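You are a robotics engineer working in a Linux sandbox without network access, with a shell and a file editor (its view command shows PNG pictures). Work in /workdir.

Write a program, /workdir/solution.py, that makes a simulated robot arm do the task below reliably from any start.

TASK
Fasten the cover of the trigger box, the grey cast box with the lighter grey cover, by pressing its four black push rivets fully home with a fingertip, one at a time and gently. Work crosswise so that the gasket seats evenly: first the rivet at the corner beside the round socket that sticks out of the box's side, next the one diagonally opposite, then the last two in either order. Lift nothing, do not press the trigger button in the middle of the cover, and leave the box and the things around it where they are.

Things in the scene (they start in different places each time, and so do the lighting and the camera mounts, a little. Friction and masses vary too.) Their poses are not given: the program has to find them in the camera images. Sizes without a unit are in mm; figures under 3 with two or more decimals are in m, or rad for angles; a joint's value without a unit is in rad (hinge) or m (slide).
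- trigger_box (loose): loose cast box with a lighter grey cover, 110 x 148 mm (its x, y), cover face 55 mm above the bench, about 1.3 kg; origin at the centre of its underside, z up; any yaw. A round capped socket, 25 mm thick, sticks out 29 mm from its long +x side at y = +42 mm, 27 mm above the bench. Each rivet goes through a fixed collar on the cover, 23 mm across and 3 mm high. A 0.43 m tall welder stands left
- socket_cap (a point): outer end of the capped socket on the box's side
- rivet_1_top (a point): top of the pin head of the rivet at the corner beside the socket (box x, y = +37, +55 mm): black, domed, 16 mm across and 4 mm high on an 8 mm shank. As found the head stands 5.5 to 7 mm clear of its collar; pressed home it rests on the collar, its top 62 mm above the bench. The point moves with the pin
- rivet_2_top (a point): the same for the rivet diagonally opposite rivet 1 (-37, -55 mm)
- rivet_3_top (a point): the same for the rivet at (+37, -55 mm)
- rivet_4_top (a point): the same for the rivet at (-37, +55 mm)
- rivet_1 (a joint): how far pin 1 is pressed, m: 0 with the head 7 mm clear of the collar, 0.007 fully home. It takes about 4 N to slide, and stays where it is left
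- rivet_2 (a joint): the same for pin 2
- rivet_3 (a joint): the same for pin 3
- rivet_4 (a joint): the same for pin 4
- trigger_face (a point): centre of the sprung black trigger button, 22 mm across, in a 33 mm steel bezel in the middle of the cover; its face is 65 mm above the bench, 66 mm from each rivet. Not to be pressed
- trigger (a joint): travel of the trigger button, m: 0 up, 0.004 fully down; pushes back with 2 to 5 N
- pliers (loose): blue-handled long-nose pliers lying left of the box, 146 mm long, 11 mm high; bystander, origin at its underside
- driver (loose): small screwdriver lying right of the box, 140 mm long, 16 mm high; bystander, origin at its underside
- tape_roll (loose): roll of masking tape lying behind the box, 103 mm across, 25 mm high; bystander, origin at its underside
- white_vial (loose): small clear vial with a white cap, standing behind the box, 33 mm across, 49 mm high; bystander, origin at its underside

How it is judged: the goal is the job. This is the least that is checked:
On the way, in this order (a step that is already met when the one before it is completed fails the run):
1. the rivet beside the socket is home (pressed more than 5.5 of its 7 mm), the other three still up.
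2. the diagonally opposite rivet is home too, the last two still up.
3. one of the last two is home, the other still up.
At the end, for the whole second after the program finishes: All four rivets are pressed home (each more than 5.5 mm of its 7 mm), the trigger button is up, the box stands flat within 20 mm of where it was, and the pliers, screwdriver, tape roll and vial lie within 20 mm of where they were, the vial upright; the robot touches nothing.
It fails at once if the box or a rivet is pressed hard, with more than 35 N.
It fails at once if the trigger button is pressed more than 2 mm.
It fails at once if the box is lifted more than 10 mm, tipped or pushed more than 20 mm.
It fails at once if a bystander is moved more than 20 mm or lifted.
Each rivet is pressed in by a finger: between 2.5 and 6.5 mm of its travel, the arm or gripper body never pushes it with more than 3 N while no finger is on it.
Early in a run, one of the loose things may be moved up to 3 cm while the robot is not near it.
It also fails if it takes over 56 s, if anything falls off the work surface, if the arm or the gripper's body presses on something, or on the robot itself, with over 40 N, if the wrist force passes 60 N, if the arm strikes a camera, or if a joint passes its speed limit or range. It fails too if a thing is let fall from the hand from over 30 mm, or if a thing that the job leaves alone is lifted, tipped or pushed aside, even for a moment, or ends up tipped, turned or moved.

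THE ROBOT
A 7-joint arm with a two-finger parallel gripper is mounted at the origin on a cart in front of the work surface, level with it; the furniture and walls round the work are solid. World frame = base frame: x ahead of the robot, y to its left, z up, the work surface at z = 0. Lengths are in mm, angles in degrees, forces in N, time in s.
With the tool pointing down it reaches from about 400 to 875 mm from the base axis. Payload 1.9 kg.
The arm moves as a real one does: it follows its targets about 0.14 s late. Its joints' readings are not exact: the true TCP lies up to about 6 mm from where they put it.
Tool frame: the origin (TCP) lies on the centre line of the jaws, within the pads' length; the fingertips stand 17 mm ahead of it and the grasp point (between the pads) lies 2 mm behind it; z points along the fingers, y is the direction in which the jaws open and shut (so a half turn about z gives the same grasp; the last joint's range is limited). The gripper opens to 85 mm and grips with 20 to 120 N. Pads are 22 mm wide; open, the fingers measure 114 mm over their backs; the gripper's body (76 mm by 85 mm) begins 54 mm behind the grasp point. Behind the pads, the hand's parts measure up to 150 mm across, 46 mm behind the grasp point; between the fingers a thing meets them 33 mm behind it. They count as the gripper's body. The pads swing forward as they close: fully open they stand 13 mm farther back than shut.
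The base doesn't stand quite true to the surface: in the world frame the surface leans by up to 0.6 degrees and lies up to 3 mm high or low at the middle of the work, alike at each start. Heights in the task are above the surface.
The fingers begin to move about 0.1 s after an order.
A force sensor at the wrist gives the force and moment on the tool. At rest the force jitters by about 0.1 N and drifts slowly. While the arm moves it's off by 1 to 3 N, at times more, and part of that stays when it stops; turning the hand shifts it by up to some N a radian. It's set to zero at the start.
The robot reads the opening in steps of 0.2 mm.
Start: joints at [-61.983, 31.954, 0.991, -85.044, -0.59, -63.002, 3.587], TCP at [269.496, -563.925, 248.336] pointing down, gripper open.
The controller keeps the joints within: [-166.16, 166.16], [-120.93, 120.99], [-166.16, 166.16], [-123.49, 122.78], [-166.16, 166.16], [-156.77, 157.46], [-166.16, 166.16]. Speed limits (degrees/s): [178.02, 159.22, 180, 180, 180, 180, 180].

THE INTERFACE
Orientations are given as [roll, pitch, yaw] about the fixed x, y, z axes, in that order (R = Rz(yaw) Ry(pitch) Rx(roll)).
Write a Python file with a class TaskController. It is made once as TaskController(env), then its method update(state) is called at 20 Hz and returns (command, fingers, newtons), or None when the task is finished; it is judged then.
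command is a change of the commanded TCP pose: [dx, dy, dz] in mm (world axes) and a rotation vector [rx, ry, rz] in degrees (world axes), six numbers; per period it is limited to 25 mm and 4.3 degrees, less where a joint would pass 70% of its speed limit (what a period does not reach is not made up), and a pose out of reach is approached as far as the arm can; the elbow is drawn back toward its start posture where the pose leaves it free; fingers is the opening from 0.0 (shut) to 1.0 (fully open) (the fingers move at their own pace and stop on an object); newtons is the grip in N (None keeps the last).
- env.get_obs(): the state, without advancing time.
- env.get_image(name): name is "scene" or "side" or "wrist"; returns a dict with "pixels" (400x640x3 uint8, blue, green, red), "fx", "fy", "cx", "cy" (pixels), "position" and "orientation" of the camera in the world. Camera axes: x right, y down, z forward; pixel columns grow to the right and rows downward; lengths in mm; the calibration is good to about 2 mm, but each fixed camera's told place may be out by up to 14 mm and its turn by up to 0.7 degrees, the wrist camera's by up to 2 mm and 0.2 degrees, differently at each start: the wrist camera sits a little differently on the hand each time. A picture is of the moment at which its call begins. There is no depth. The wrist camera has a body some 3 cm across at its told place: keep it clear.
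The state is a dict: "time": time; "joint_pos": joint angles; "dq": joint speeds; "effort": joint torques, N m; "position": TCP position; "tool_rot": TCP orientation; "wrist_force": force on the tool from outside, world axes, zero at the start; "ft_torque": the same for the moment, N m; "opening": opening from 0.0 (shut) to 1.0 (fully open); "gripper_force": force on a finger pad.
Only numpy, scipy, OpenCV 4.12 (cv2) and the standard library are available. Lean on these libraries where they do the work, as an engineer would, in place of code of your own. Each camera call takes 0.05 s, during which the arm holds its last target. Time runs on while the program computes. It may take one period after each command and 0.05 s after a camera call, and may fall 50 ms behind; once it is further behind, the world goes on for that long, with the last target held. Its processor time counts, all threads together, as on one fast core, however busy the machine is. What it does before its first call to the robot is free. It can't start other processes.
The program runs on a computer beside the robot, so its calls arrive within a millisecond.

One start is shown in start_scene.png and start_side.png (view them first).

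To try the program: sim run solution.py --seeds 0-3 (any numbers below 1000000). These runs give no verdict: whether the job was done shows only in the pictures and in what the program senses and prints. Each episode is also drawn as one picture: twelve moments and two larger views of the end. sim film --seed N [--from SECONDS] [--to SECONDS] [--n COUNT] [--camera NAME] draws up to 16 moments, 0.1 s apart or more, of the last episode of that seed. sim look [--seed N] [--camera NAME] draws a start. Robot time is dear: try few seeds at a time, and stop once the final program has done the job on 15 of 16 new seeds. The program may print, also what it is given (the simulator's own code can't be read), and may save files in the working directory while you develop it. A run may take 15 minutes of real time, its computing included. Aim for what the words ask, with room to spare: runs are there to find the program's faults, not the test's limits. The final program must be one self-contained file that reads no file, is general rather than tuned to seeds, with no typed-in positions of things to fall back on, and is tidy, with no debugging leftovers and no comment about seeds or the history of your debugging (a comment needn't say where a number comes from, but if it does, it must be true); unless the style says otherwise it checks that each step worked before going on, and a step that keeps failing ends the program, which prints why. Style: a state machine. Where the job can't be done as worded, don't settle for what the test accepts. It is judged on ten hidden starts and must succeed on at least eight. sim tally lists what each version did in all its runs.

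View /workdir/start_scene.png

View /workdir/start_side.png

```bash
cd /workdir; ls -la; sim --help; sim run --help; sim look --help; nproc
```

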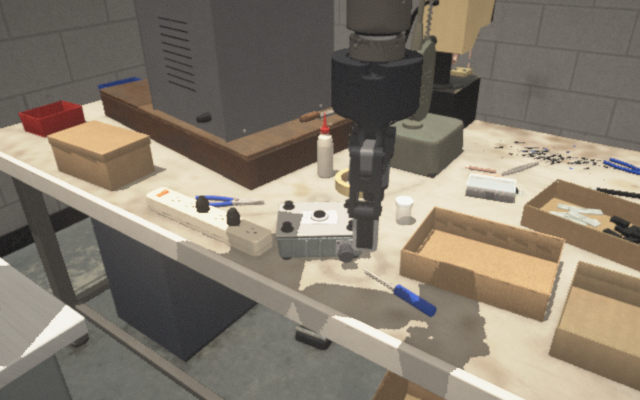

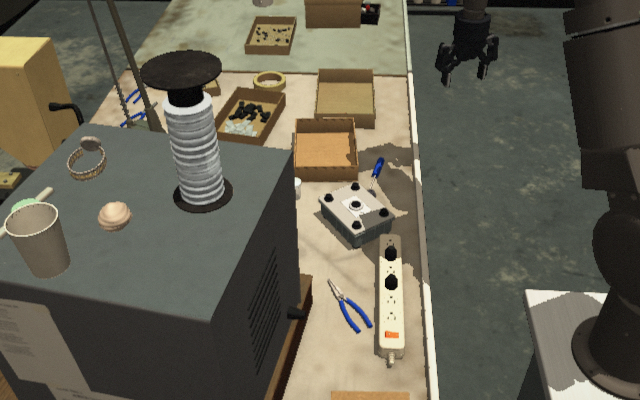

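```text
total 792
drwxr-xr-x  3 agent agent   4096 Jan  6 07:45 .
drwxr-xr-x 23 root  root    4096 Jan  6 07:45 ..
drwxr-xr-x  2 agent agent   4096 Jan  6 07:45 pics
-rw-r--r--  1 agent agent 388790 Jan  1  1970 start_scene.png
-rw-r--r--  1 agent agent 405584 Jan  1  1970 start_side.png
usage: sim [-h] {run,look,film,tally} ...

positional arguments:
  {run,look,film,tally}

options:
  -h, --help            show this help message and exit
usage: sim run [-h] [--seeds SEEDS] [--film] program

positional arguments:
  program

options:
  -h, --help     show this help message and exit
  --seeds SEEDS
  --film
usage: sim look [-h] [--seed SEED] [--camera CAMERA]

options:
  -h, --help       show this help message and exit
  --seed SEED
  --camera CAMERA
4
```

```bash
cd /workdir; cat > probe.py <<'E'
import numpy as np, cv2, pickle, time
class TaskController:
    def __init__(s, env):
        s.env=env
    def update(s, st):
        print(st)
        d={}
        for n in ("scene","side","wrist"):
            im=s.env.get_image(n); d[n]=im
            print(n,{k:v for k,v in im.items() if k!='pixels'})
        pickle.dump((st,d),open('probe_%d.pkl'%(time.time()*1000),'wb'))
        return None
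E
sim run probe.py --seeds 0-1; for s in 2 3 4 5; do sim look --seed $s; done; sim look --seed 0 --camera wrist; ls . pics; python3 -c "import cv2,scipy;print(cv2.__version__)"
```

```text
seed 0: ran (1.45 s)
  peaks (forces smoothed over 0.04 s; joint_speed as a share of its limit): {'wrist_N': 0.02, 'joint_speed': 0.0}
  printed:
    {'time': 0.0, 'joint_pos': array([-61.98289345,  32.02113008,   0.99779932, -85.07403205,
            -0.58480692, -63.00379641,   3.58772086]), 'dq': array([-0.04575026, -0.01799959, -0.05064089,  0.0033931 ,  0.00539342,
            0.04501825,  0.00227488]), 'effort': array([-1.56634703e-01, -5.05138430e+01, -2.53727027e+00,  1.49738199e+01,
           -7.30943254e-01, -2.08237727e-03,  2.03648275e-02]), 'position': array([ 269.42164536, -563.60801767,  247.40709166]), 'tool_rot': array([-1.79997486e+02,  9.41451844e-02, -6.44573856e+01]), 'wrist_force': array([0., 0., 0.]), 'ft_torque': array([-0.00260182, -0.00168296, -0.00391355]), 'gripper_force': 0.0, 'opening': 0.9988992974238876}
    scene {'fx': 487.4149465698562, 'fy': 487.4149465698562, 'cx': 319.85648350924976, 'cy': 195.83476286372365, 'position': array([ -95.94499729, -782.78902706,  465.68448997]), 'orientation': array([-116.09312556,    1.81254465,  -54.64488962])}
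    side {'fx': 602.2585160763514, 'fy': 602.2585160763514, 'cx': 318.3289019727243, 'cy': 200.95295898206908, 'position': array([468.59908968, 700.19818182, 931.50003913]), 'orientation': array([-130.80530753,    0.51095382, -175.65027316])}
    wrist {'fx': 422.5041375006017, 'fy': 422.5041375006017, 'cx': 314.01689848190506, 'cy': 205.50431011580378, 'position': array([ 301.60993569, -637.9797531 ,  372.16311706]), 'orientation': array([ 1.61391103e+02, -1.28921864e-02, -1.54404570e+02])}
seed 1: ran (1.45 s)
  peaks (forces smoothed over 0.04 s; joint_speed as a share of its limit): {'wrist_N': 0.02, 'joint_speed': 0.0}
  printed:
    {'time': 0.0, 'joint_pos': array([-61.98224423,  32.02172506,   0.99689393, -85.07467827,
            -0.58462352, -63.00207919,   3.58643763]), 'dq': array([-0.03918047, -0.00131466,  0.03507484,  0.04225968,  0.01103298,
            0.01091588,  0.01514631]), 'effort': array([-1.53670831e-01, -5.04917889e+01, -2.52666809e+00,  1.50000727e+01,
           -7.11297809e-01,  6.38791291e-03,  2.00195208e-02]), 'position': array([ 269.42182039, -563.60992108,  247.39745113]), 'tool_rot': array([-1.79997756e+02,  9.36603115e-02, -6.44562990e+01]), 'wrist_force': array([0., 0., 0.]), 'ft_torque': array([ 0.00386193, -0.00883593,  0.0026142 ]), 'gripper_force': 0.0, 'opening': 0.9988992974238876}
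    scene {'fx': 487.4149465698562, 'fy': 487.4149465698562, 'cx': 319.85648350924976, 'cy': 195.83476286372365, 'position': array([ -76.29023956, -762.07539341,  460.74858966]), 'orientation': array([-1.15785404e+02,  1.04064599e-01, -5.39861678e+01])}
    side {'fx': 602.2585160763514, 'fy': 602.2585160763514, 'cx': 318.3289019727243, 'cy': 200.95295898206908, 'position': array([486.29375195, 704.39709566, 955.73857085]), 'orientation': array([-131.31095931,    0.42659505, -176.82716786])}
    wrist {'fx': 422.5041375006017, 'fy': 422.5041375006017, 'cx': 314.01689848190506, 'cy': 205.50431011580378, 'position': array([ 301.61133274, -637.97923052,  372.1628296 ]), 'orientation': array([ 1.61391103e+02, -1.28921864e-02, -1.54404570e+02])}
2 run
picture: /workdir/pics/look_1.png
picture: /workdir/pics/look_2.png
picture: /workdir/pics/look_3.png
picture: /workdir/pics/look_4.png
picture: /workdir/pics/look_5.png
.:
pics
probe.py
probe_1799221621759.pkl
probe_1799221621960.pkl
start_scene.png
start_side.png

pics:
look_1.png
look_2.png
look_3.png
look_4.png
look_5.png
4.12.0
```

View /workdir/pics/look_1.png

View /workdir/pics/look_2.png

View /workdir/pics/look_5.png

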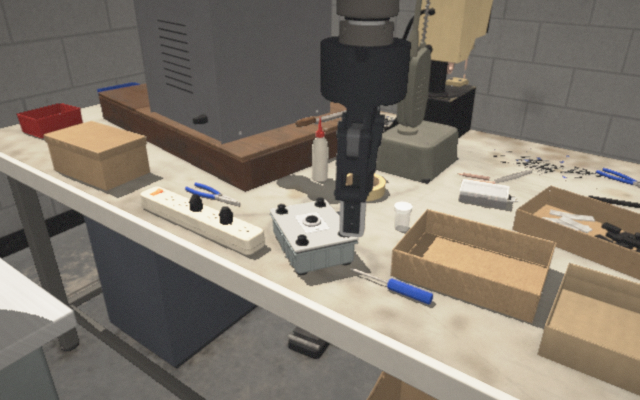

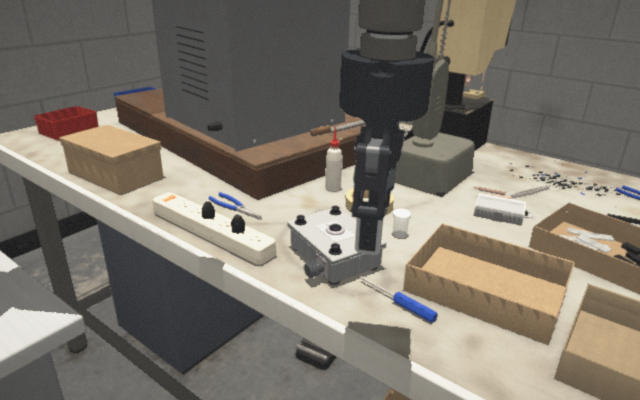

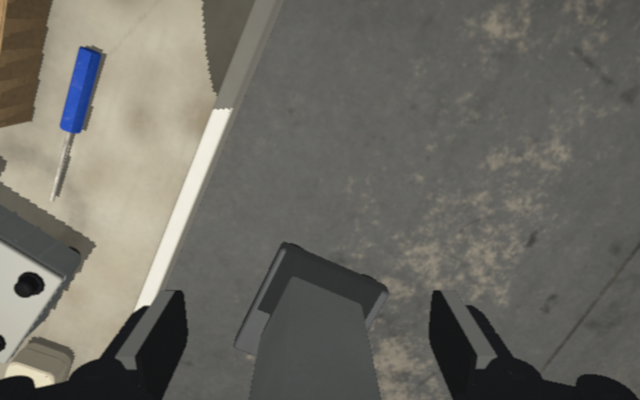

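```bash
cd /workdir; cat > g.py <<'E'
import pickle,glob,numpy as np,cv2
from scipy.spatial.transform import Rotation as Ro
np.set_printoptions(precision=2,suppress=True)
R=lambda o:Ro.from_euler('xyz',o,degrees=True).as_matrix()
def bp(c,u,v,z):
    d=R(c['orientation'])@[(u-c['cx'])/c['fx'],(v-c['cy'])/c['fy'],1]
    return c['position']+d*(z-c['position'][2])/d[2]
st,d=pickle.load(open(sorted(glob.glob('probe_*.pkl'))[0],'rb'))
Rt=R(st['tool_rot']);w=d['wrist']
print(Rt.T@(w['position']-st['position']));print(Rt.T@R(w['orientation']))
print('trig',bp(d['side'],356,204,65),bp(d['scene'],319,214,65))
print('welder top',bp(d['side'],293,150,430),bp(d['side'],213,318,430))
print('welder bottom',bp(d['scene'],222,140,50),bp(d['scene'],250,182,0))
print('bottle',bp(d['scene'],325,177,0),'vial',bp(d['scene'],404,222,0),'drill',bp(d['scene'],432,176,0),bp(d['scene'],392,165,0))
print('plugs',bp(d['side'],391,254,45),bp(d['side'],391,282,45))
cv2.imwrite('a.png',np.hstack([cv2.resize(d['side']['pixels'][140:280,280:440],None,fx=4,fy=4,interpolation=cv2.INTER_CUBIC),cv2.resize(d['scene']['pixels'][150:290,250:410],None,fx=4,fy=4,interpolation=cv2.INTER_CUBIC)]))
E
python3 g.py; for s in 6 7 8 9 10 11; do sim look --seed $s --camera side; done; python3 -c "
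import cv2,numpy as np
im=[cv2.imread('pics/look_%d.png'%i) for i in range(6,12)]
cv2.imwrite('b.png',np.vstack([np.hstack(im[:2]),np.hstack(im[2:4]),np.hstack(im[4:])]))"
```

View /workdir/a.png

View /workdir/b.png

```text
[  80.78    3.02 -124.89]
[[ 0.   -0.95 -0.32]
 [ 1.    0.    0.  ]
 [-0.   -0.32  0.95]]
trig [ 469.44 -295.26   65.  ] [ 504.99 -339.06   65.  ]
welder top [561.21  13.75 430.  ] [612.5  314.62 430.  ]
welder bottom [723.35 124.44  50.  ] [645.52 -38.77   0.  ]
bottle [ 760.15 -172.21    0.  ] vial [ 663.22 -426.04    0.  ] drill [ 894.46 -382.34    0.  ] [ 906.   -272.06   -0.  ]
plugs [ 393.78 -167.64   45.  ] [394.93 -91.73  45.  ]
picture: /workdir/pics/look_6.png
picture: /workdir/pics/look_7.png
picture: /workdir/pics/look_8.png
picture: /workdir/pics/look_9.png
picture: /workdir/pics/look_10.png
picture: /workdir/pics/look_11.png
```

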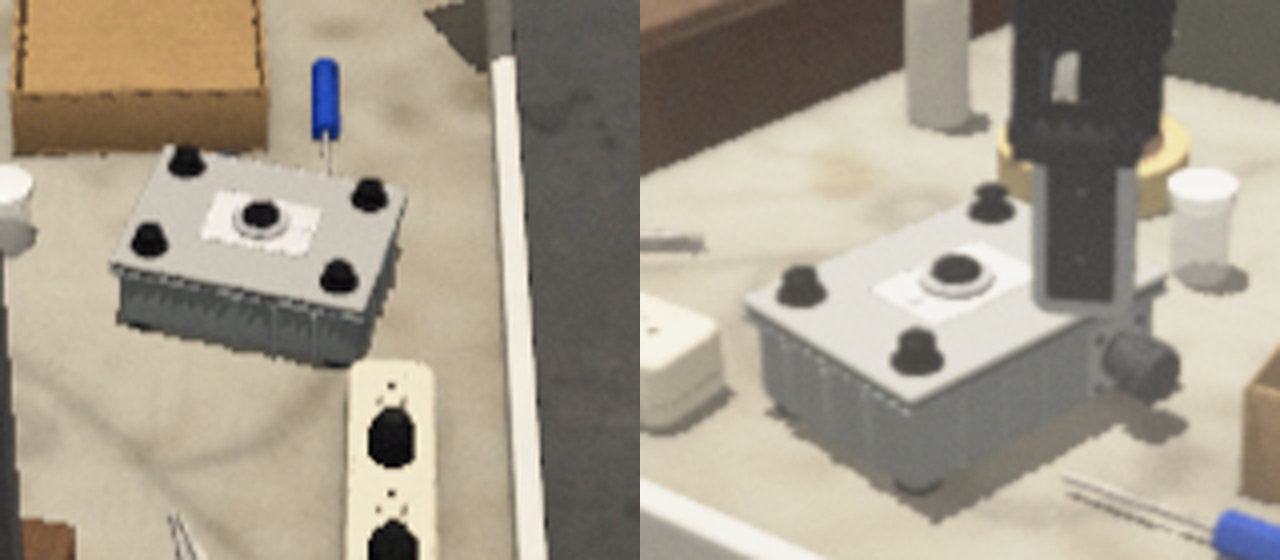

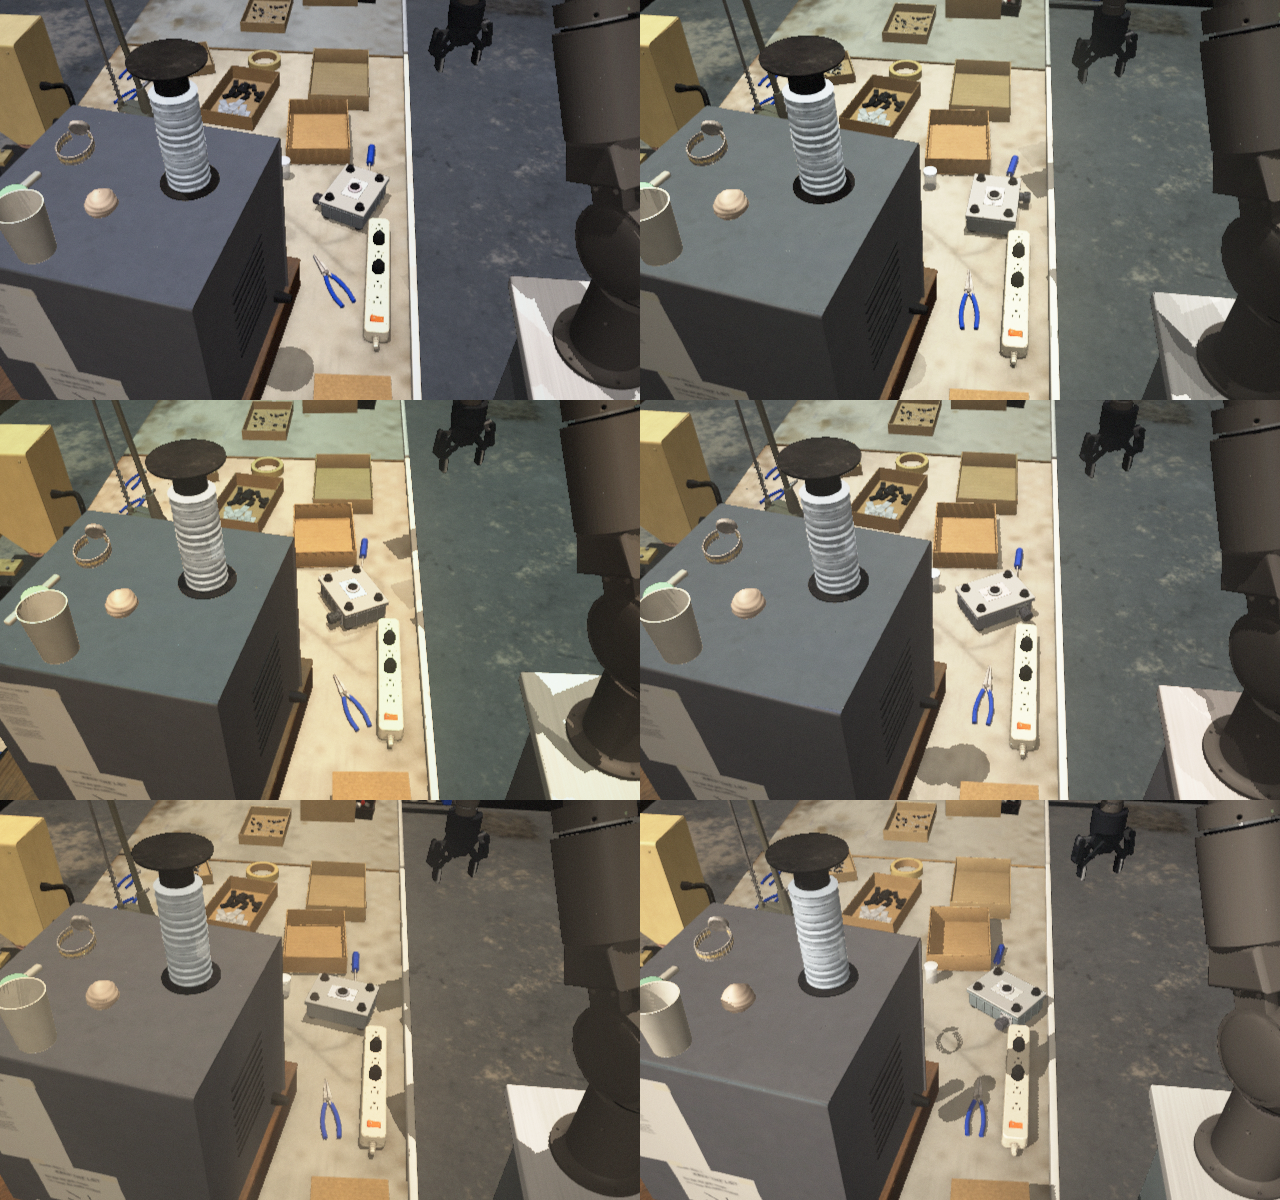

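```bash
cd /workdir; mkdir -p data; cat > vis.py <<'E'
import cv2
import numpy as np
from scipy.optimize import least_squares
from scipy.spatial.transform import Rotation

RIVETS = np.array([[37.0, 55.0], [-37.0, -55.0], [37.0, -55.0], [-37.0, 55.0]])
MARKS = np.array([[*r, 60.0] for r in RIVETS] + [[0.0, 0.0, 64.5]])

def rot(rpy):
    return Rotation.from_euler("xyz", rpy, degrees=True).as_matrix()

class View:
    def __init__(self, image):
        self.pixels = image["pixels"]
        self.grey = cv2.cvtColor(self.pixels, cv2.COLOR_BGR2GRAY)
        self.focal = np.array([image["fx"], image["fy"]])
        self.centre = np.array([image["cx"], image["cy"]])
        self.position = np.asarray(image["position"], float)
        self.rotation = rot(image["orientation"])
    def project(self, points):
        local = (np.asarray(points) - self.position) @ self.rotation
        return local[..., :2] / local[..., 2:] * self.focal + self.centre
    def on_plane(self, pixel, z):
        ray = self.rotation @ np.append((pixel - self.centre) / self.focal, 1.0)
        return self.position + ray * (z - self.position[2]) / ray[2]

def to_world(pose, points):
    c, s = np.cos(pose[3]), np.sin(pose[3])
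    return np.asarray(points) @ np.array([[c, s, 0], [-s, c, 0], [0, 0, 1]]) + pose[:3]

def blobs(view, size):
    g=view.grey
    bg=cv2.morphologyEx(g,cv2.MORPH_CLOSE,np.ones((size,size),np.uint8))
    m=(g<0.42*bg).astype(np.uint8)
    n,l,st,ce=cv2.connectedComponentsWithStats(m)
    out=[]
    for s,c in zip(st[1:],ce[1:]):
        if s[4]<12: continue
        p=view.on_plane(c,61); k=view.focal[0]/np.linalg.norm(p-view.position)
        d=np.sqrt(s[4]*4/np.pi)/k
        if 12<d<32 and s[4]>0.5*s[2]*s[3] and max(s[2:4])<2*min(s[2:4]): out.append((c,p[:2],d))
    return out,m

def find(view,size):
    b,m=blobs(view,size)
    P=np.array([x[1] for x in b]);best=None
    for c in P:
        for r in P:
            if abs(np.linalg.norm(r-c)-66)>10: continue
            for k in (0,2):
                yaw=np.arctan2(*(r-c)[::-1])-np.arctan2(*RIVETS[k][::-1])
                pose=np.array([*c,0,yaw])
                D=np.linalg.norm(to_world(pose,MARKS)[:,None,:2]-P,axis=2)
                e=np.minimum(D.min(1),15).sum()
                if best is None or e<best[0]: best=(e,pose,D.argmin(1),D.min(1))
    e,pose,idx,d=best
    uv=np.array([b[i][0] for i in idx]); ok=d<12
    r=least_squares(lambda p:np.append((view.project(to_world(p,MARKS[ok]))-uv[ok]).ravel(),p[2]*(0.05 if size>30 else 10)),pose)
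    print('find',len(b),np.round(d,1),np.round(r.x,2),np.round(r.fun,1),[round(b[i][2],1) for i in idx])
    return r.x
E
cat vis.py > probe2.py; cat >> probe2.py <<'E'
import pickle,time
class TaskController:
    def __init__(s, env):
        s.env=env; s.st=env.get_obs(); s.cmd=s.st['position'].copy(); s.g=s.run(); s.f=1.0
        s.ims=[]; s.log=[]
    def shot(s,n):
        im=s.env.get_image(n); s.ims.append((n,s.st,im)); return View(im)
    def go(s,p,v=12,w=12):
        p=np.array(p); sp=0
        while np.linalg.norm(p-s.cmd)>1e-6:
            d=p-s.cmd; n=np.linalg.norm(d); sp=min(sp+2,v,np.sqrt(2*2*n)); yield d*min(1,sp/n)
        for i in range(w): yield np.zeros(3)
    def run(s):
        pose=find(s.shot('side'),21); s.shot('scene')
        R=rot(s.st['tool_rot']); s.f=0.0
        cam=R@[80.8,3,-124.9]
        for off,z in ((0,200),(-30,200),(-30,150)):
            p=pose[:3]-cam*[1,1,0]+R[:,0]*(-off); p[2]=z
            yield from s.go(p)
            pose=find(s.shot('wrist'),81)
        s.shot('side'); s.shot('scene')
        t=to_world(pose,[37,55,69+17])
        yield from s.go(t+[0,0,25]); s.shot('wrist')
        yield from s.go(t+[0,0,6]); s.shot('wrist')
        f0=s.st['wrist_force'][2]
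        while s.st['wrist_force'][2]-f0<11 and s.cmd[2]>t[2]-14: yield np.array([0,0,-0.15])
        for i in range(12): yield np.zeros(3)
        s.shot('wrist');s.shot('side'); s.shot('scene')
        yield from s.go(t+[0,0,25]); s.shot('wrist')
    def update(s, st):
        s.st=st; s.log.append([st['time'],*s.cmd,*st['position'],*st['wrist_force'],st['opening']])
        try: d=next(s.g)
        except StopIteration:
            pickle.dump((s.ims,np.array(s.log)),open('data/p2_%d.pkl'%(time.time()*1000),'wb')); return None
        s.cmd=s.cmd+d
        return [*d,0,0,0],s.f,40
E
python3 -c "
from vis import *
import pickle,glob
for f in sorted(glob.glob('probe_*.pkl')):
    st,d=pickle.load(open(f,'rb')); find(View(d['side']),21)
for i in range(6,12):
    d['side']['pixels']=cv2.imread('pics/look_%d.png'%i); find(View(d['side']),21)
"; sim run probe2.py --seeds 0-1
```

```text
find 10 [1.9 3.1 3.6 1.3 0. ] [ 495.76 -332.99   -0.     -1.8 ] [-0.3  0.1  0.4  0.4  0.5  0.1 -0.6  0.1 -0.1 -0.8 -0. ] [np.float64(20.0), np.float64(18.6), np.float64(19.0), np.float64(19.1), np.float64(16.8)]
find 11 [3.8 4.5 3.  4.6 0. ] [ 479.01 -344.42   -0.     -2.94] [ 0.1  0.1  0.   0.   0.   0.1 -0.1  0.1 -0.1 -0.3 -0. ] [np.float64(18.7), np.float64(20.0), np.float64(19.2), np.float64(19.6), np.float64(17.7)]
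find 11 [5.2 3.9 0.  7.1 0. ] [ 4.6866e+02 -3.6552e+02  0.0000e+00 -4.2000e-01] [ 0.4 -0.3 -0.4  0.4  0.1  1.1  0.  -0.7 -0.2 -0.3  0. ] [np.float64(19.3), np.float64(20.0), np.float64(20.1), np.float64(19.5), np.float64(18.3)]
find 8 [ 6.1 66.3  2.9 66.3  0. ] [ 468.42 -338.48    0.      1.84] [-1.4  0.3  0.7  0.1  0.7 -0.4  0. ] [np.float64(26.7), np.float64(17.1), np.float64(19.2), np.float64(17.1), np.float64(17.1)]
find 9 [0.9 3.9 3.6 2.9 0. ] [ 474.01 -364.76    0.     -2.66] [ 0.   0.7  0.1 -0.2 -0.2 -0.   0.1  0.2 -0.  -0.5  0. ] [np.float64(18.8), np.float64(18.8), np.float64(18.5), np.float64(18.6), np.float64(16.7)]
find 9 [4.1 4.5 1.5 6.5 0. ] [ 468.8  -352.89    0.     -1.06] [ 0.7  0.5 -0.6 -0.3 -0.1  0.7 -0.1 -0.4  0.2 -0.3  0. ] [np.float64(19.1), np.float64(19.0), np.float64(18.4), np.float64(18.9), np.float64(17.4)]
find 8 [4.8 3.9 1.4 7.1 0. ] [ 496.84 -347.      0.      1.3 ] [-0.4  0.2  0.2 -0.2  0.2  0.6  0.1 -0.3 -0.1 -0.3  0. ] [np.float64(19.0), np.float64(16.4), np.float64(17.0), np.float64(18.1), np.float64(17.0)]
find 8 [2.7 5.8 7.  1.  0. ] [ 441.33 -360.41    0.     -2.24] [ 0.3  0.3 -0.3 -0.2 -0.3 -0.3  0.3  0.5  0.  -0.3  0. ] [np.float64(18.7), np.float64(19.3), np.float64(19.3), np.float64(18.9), np.float64(16.9)]
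seed 0: ran (13.45 s)
  peaks (forces smoothed over 0.04 s; joint_speed as a share of its limit): {'wrist_N': 16.82, 'joint_speed': 0.14}
  printed:
    find 10 [2.2 3.3 3.7 1.2 0. ] [ 495.76 -332.94   -0.     -1.8 ] [-0.3  0.   0.4  0.4  0.5  0.1 -0.6  0.1 -0.1 -0.8 -0. ] [np.float64(19.8), np.float64(18.6), np.float64(19.0), np.float64(19.1), np.float64(16.8)]
    find 5 [66.3  1.9  1.8  2.1  0. ] [ 501.47 -351.22   -6.91   -1.79] [-0.2  0.1 -0.1  0.1 -0.1  0.3  0.3 -0.5 -0.3] [np.float64(25.0), np.float64(21.2), np.float64(23.6), np.float64(24.2), np.float64(25.0)]
    find 7 [2.4 4.8 2.1 2.3 0. ] [ 500.93 -349.89  -11.45    1.35] [-0.  -0.4 -0.  -2.9  1.5  1.7 -1.3  0.5 -0.1  1.3 -0.6] [np.float64(20.9), np.float64(18.5), np.float64(22.9), np.float64(22.3), np.float64(21.7)]
    find 9 [ 2.7 66.3  2.2  2.6  0. ] [ 501.43 -351.24   -6.76    1.35] [ 0.1 -0.2 -0.   0.   0.2  0.2 -0.2  0.1 -0.3] [np.float64(20.2), np.float64(21.5), np.float64(22.7), np.float64(22.0), np.float64(21.5)]
seed 1: ran (13.7 s)
  peaks (forces smoothed over 0.04 s; joint_speed as a share of its limit): {'wrist_N': 16.06, 'joint_speed': 0.14}
  printed:
    find 11 [3.9 4.4 3.2 4.5 0. ] [ 479.02 -344.43   -0.     -2.93] [ 0.2  0.1  0.   0.  -0.   0.1 -0.1  0.1 -0.1 -0.3 -0. ] [np.float64(18.5), np.float64(20.0), np.float64(19.3), np.float64(19.6), np.float64(17.7)]
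    find 3 [66.3  2.   2.  66.3  0. ] [ 485.66 -337.77   -6.77    3.35] [ 0.  -0.   0.   0.1 -0.  -0.1 -0.3] [np.float64(22.1), np.float64(21.0), np.float64(19.9), np.float64(22.1), np.float64(22.1)]
    find 5 [1.6 2.3 2.5 3.9 0. ] [ 485.24 -336.8    -9.77    3.36] [-1.1  1.6  1.3  0.5  0.2 -0.2 -0.2 -2.5  0.   0.9 -0.5] [np.float64(22.9), np.float64(20.5), np.float64(19.8), np.float64(19.7), np.float64(21.2)]
    find 5 [ 2.1  2.5  2.7 66.3  0. ] [ 485.75 -337.65   -6.44    3.35] [ 0.2  0.   0.1  0.1 -0.  -0.1 -0.3  0.  -0.3] [np.float64(23.3), np.float64(20.8), np.float64(20.1), np.float64(21.2), np.float64(21.2)]
seed 0 drawn, picture: /workdir/pics/film_4_0.png
seed 1 drawn, picture: /workdir/pics/film_4_1.png
2 run
```

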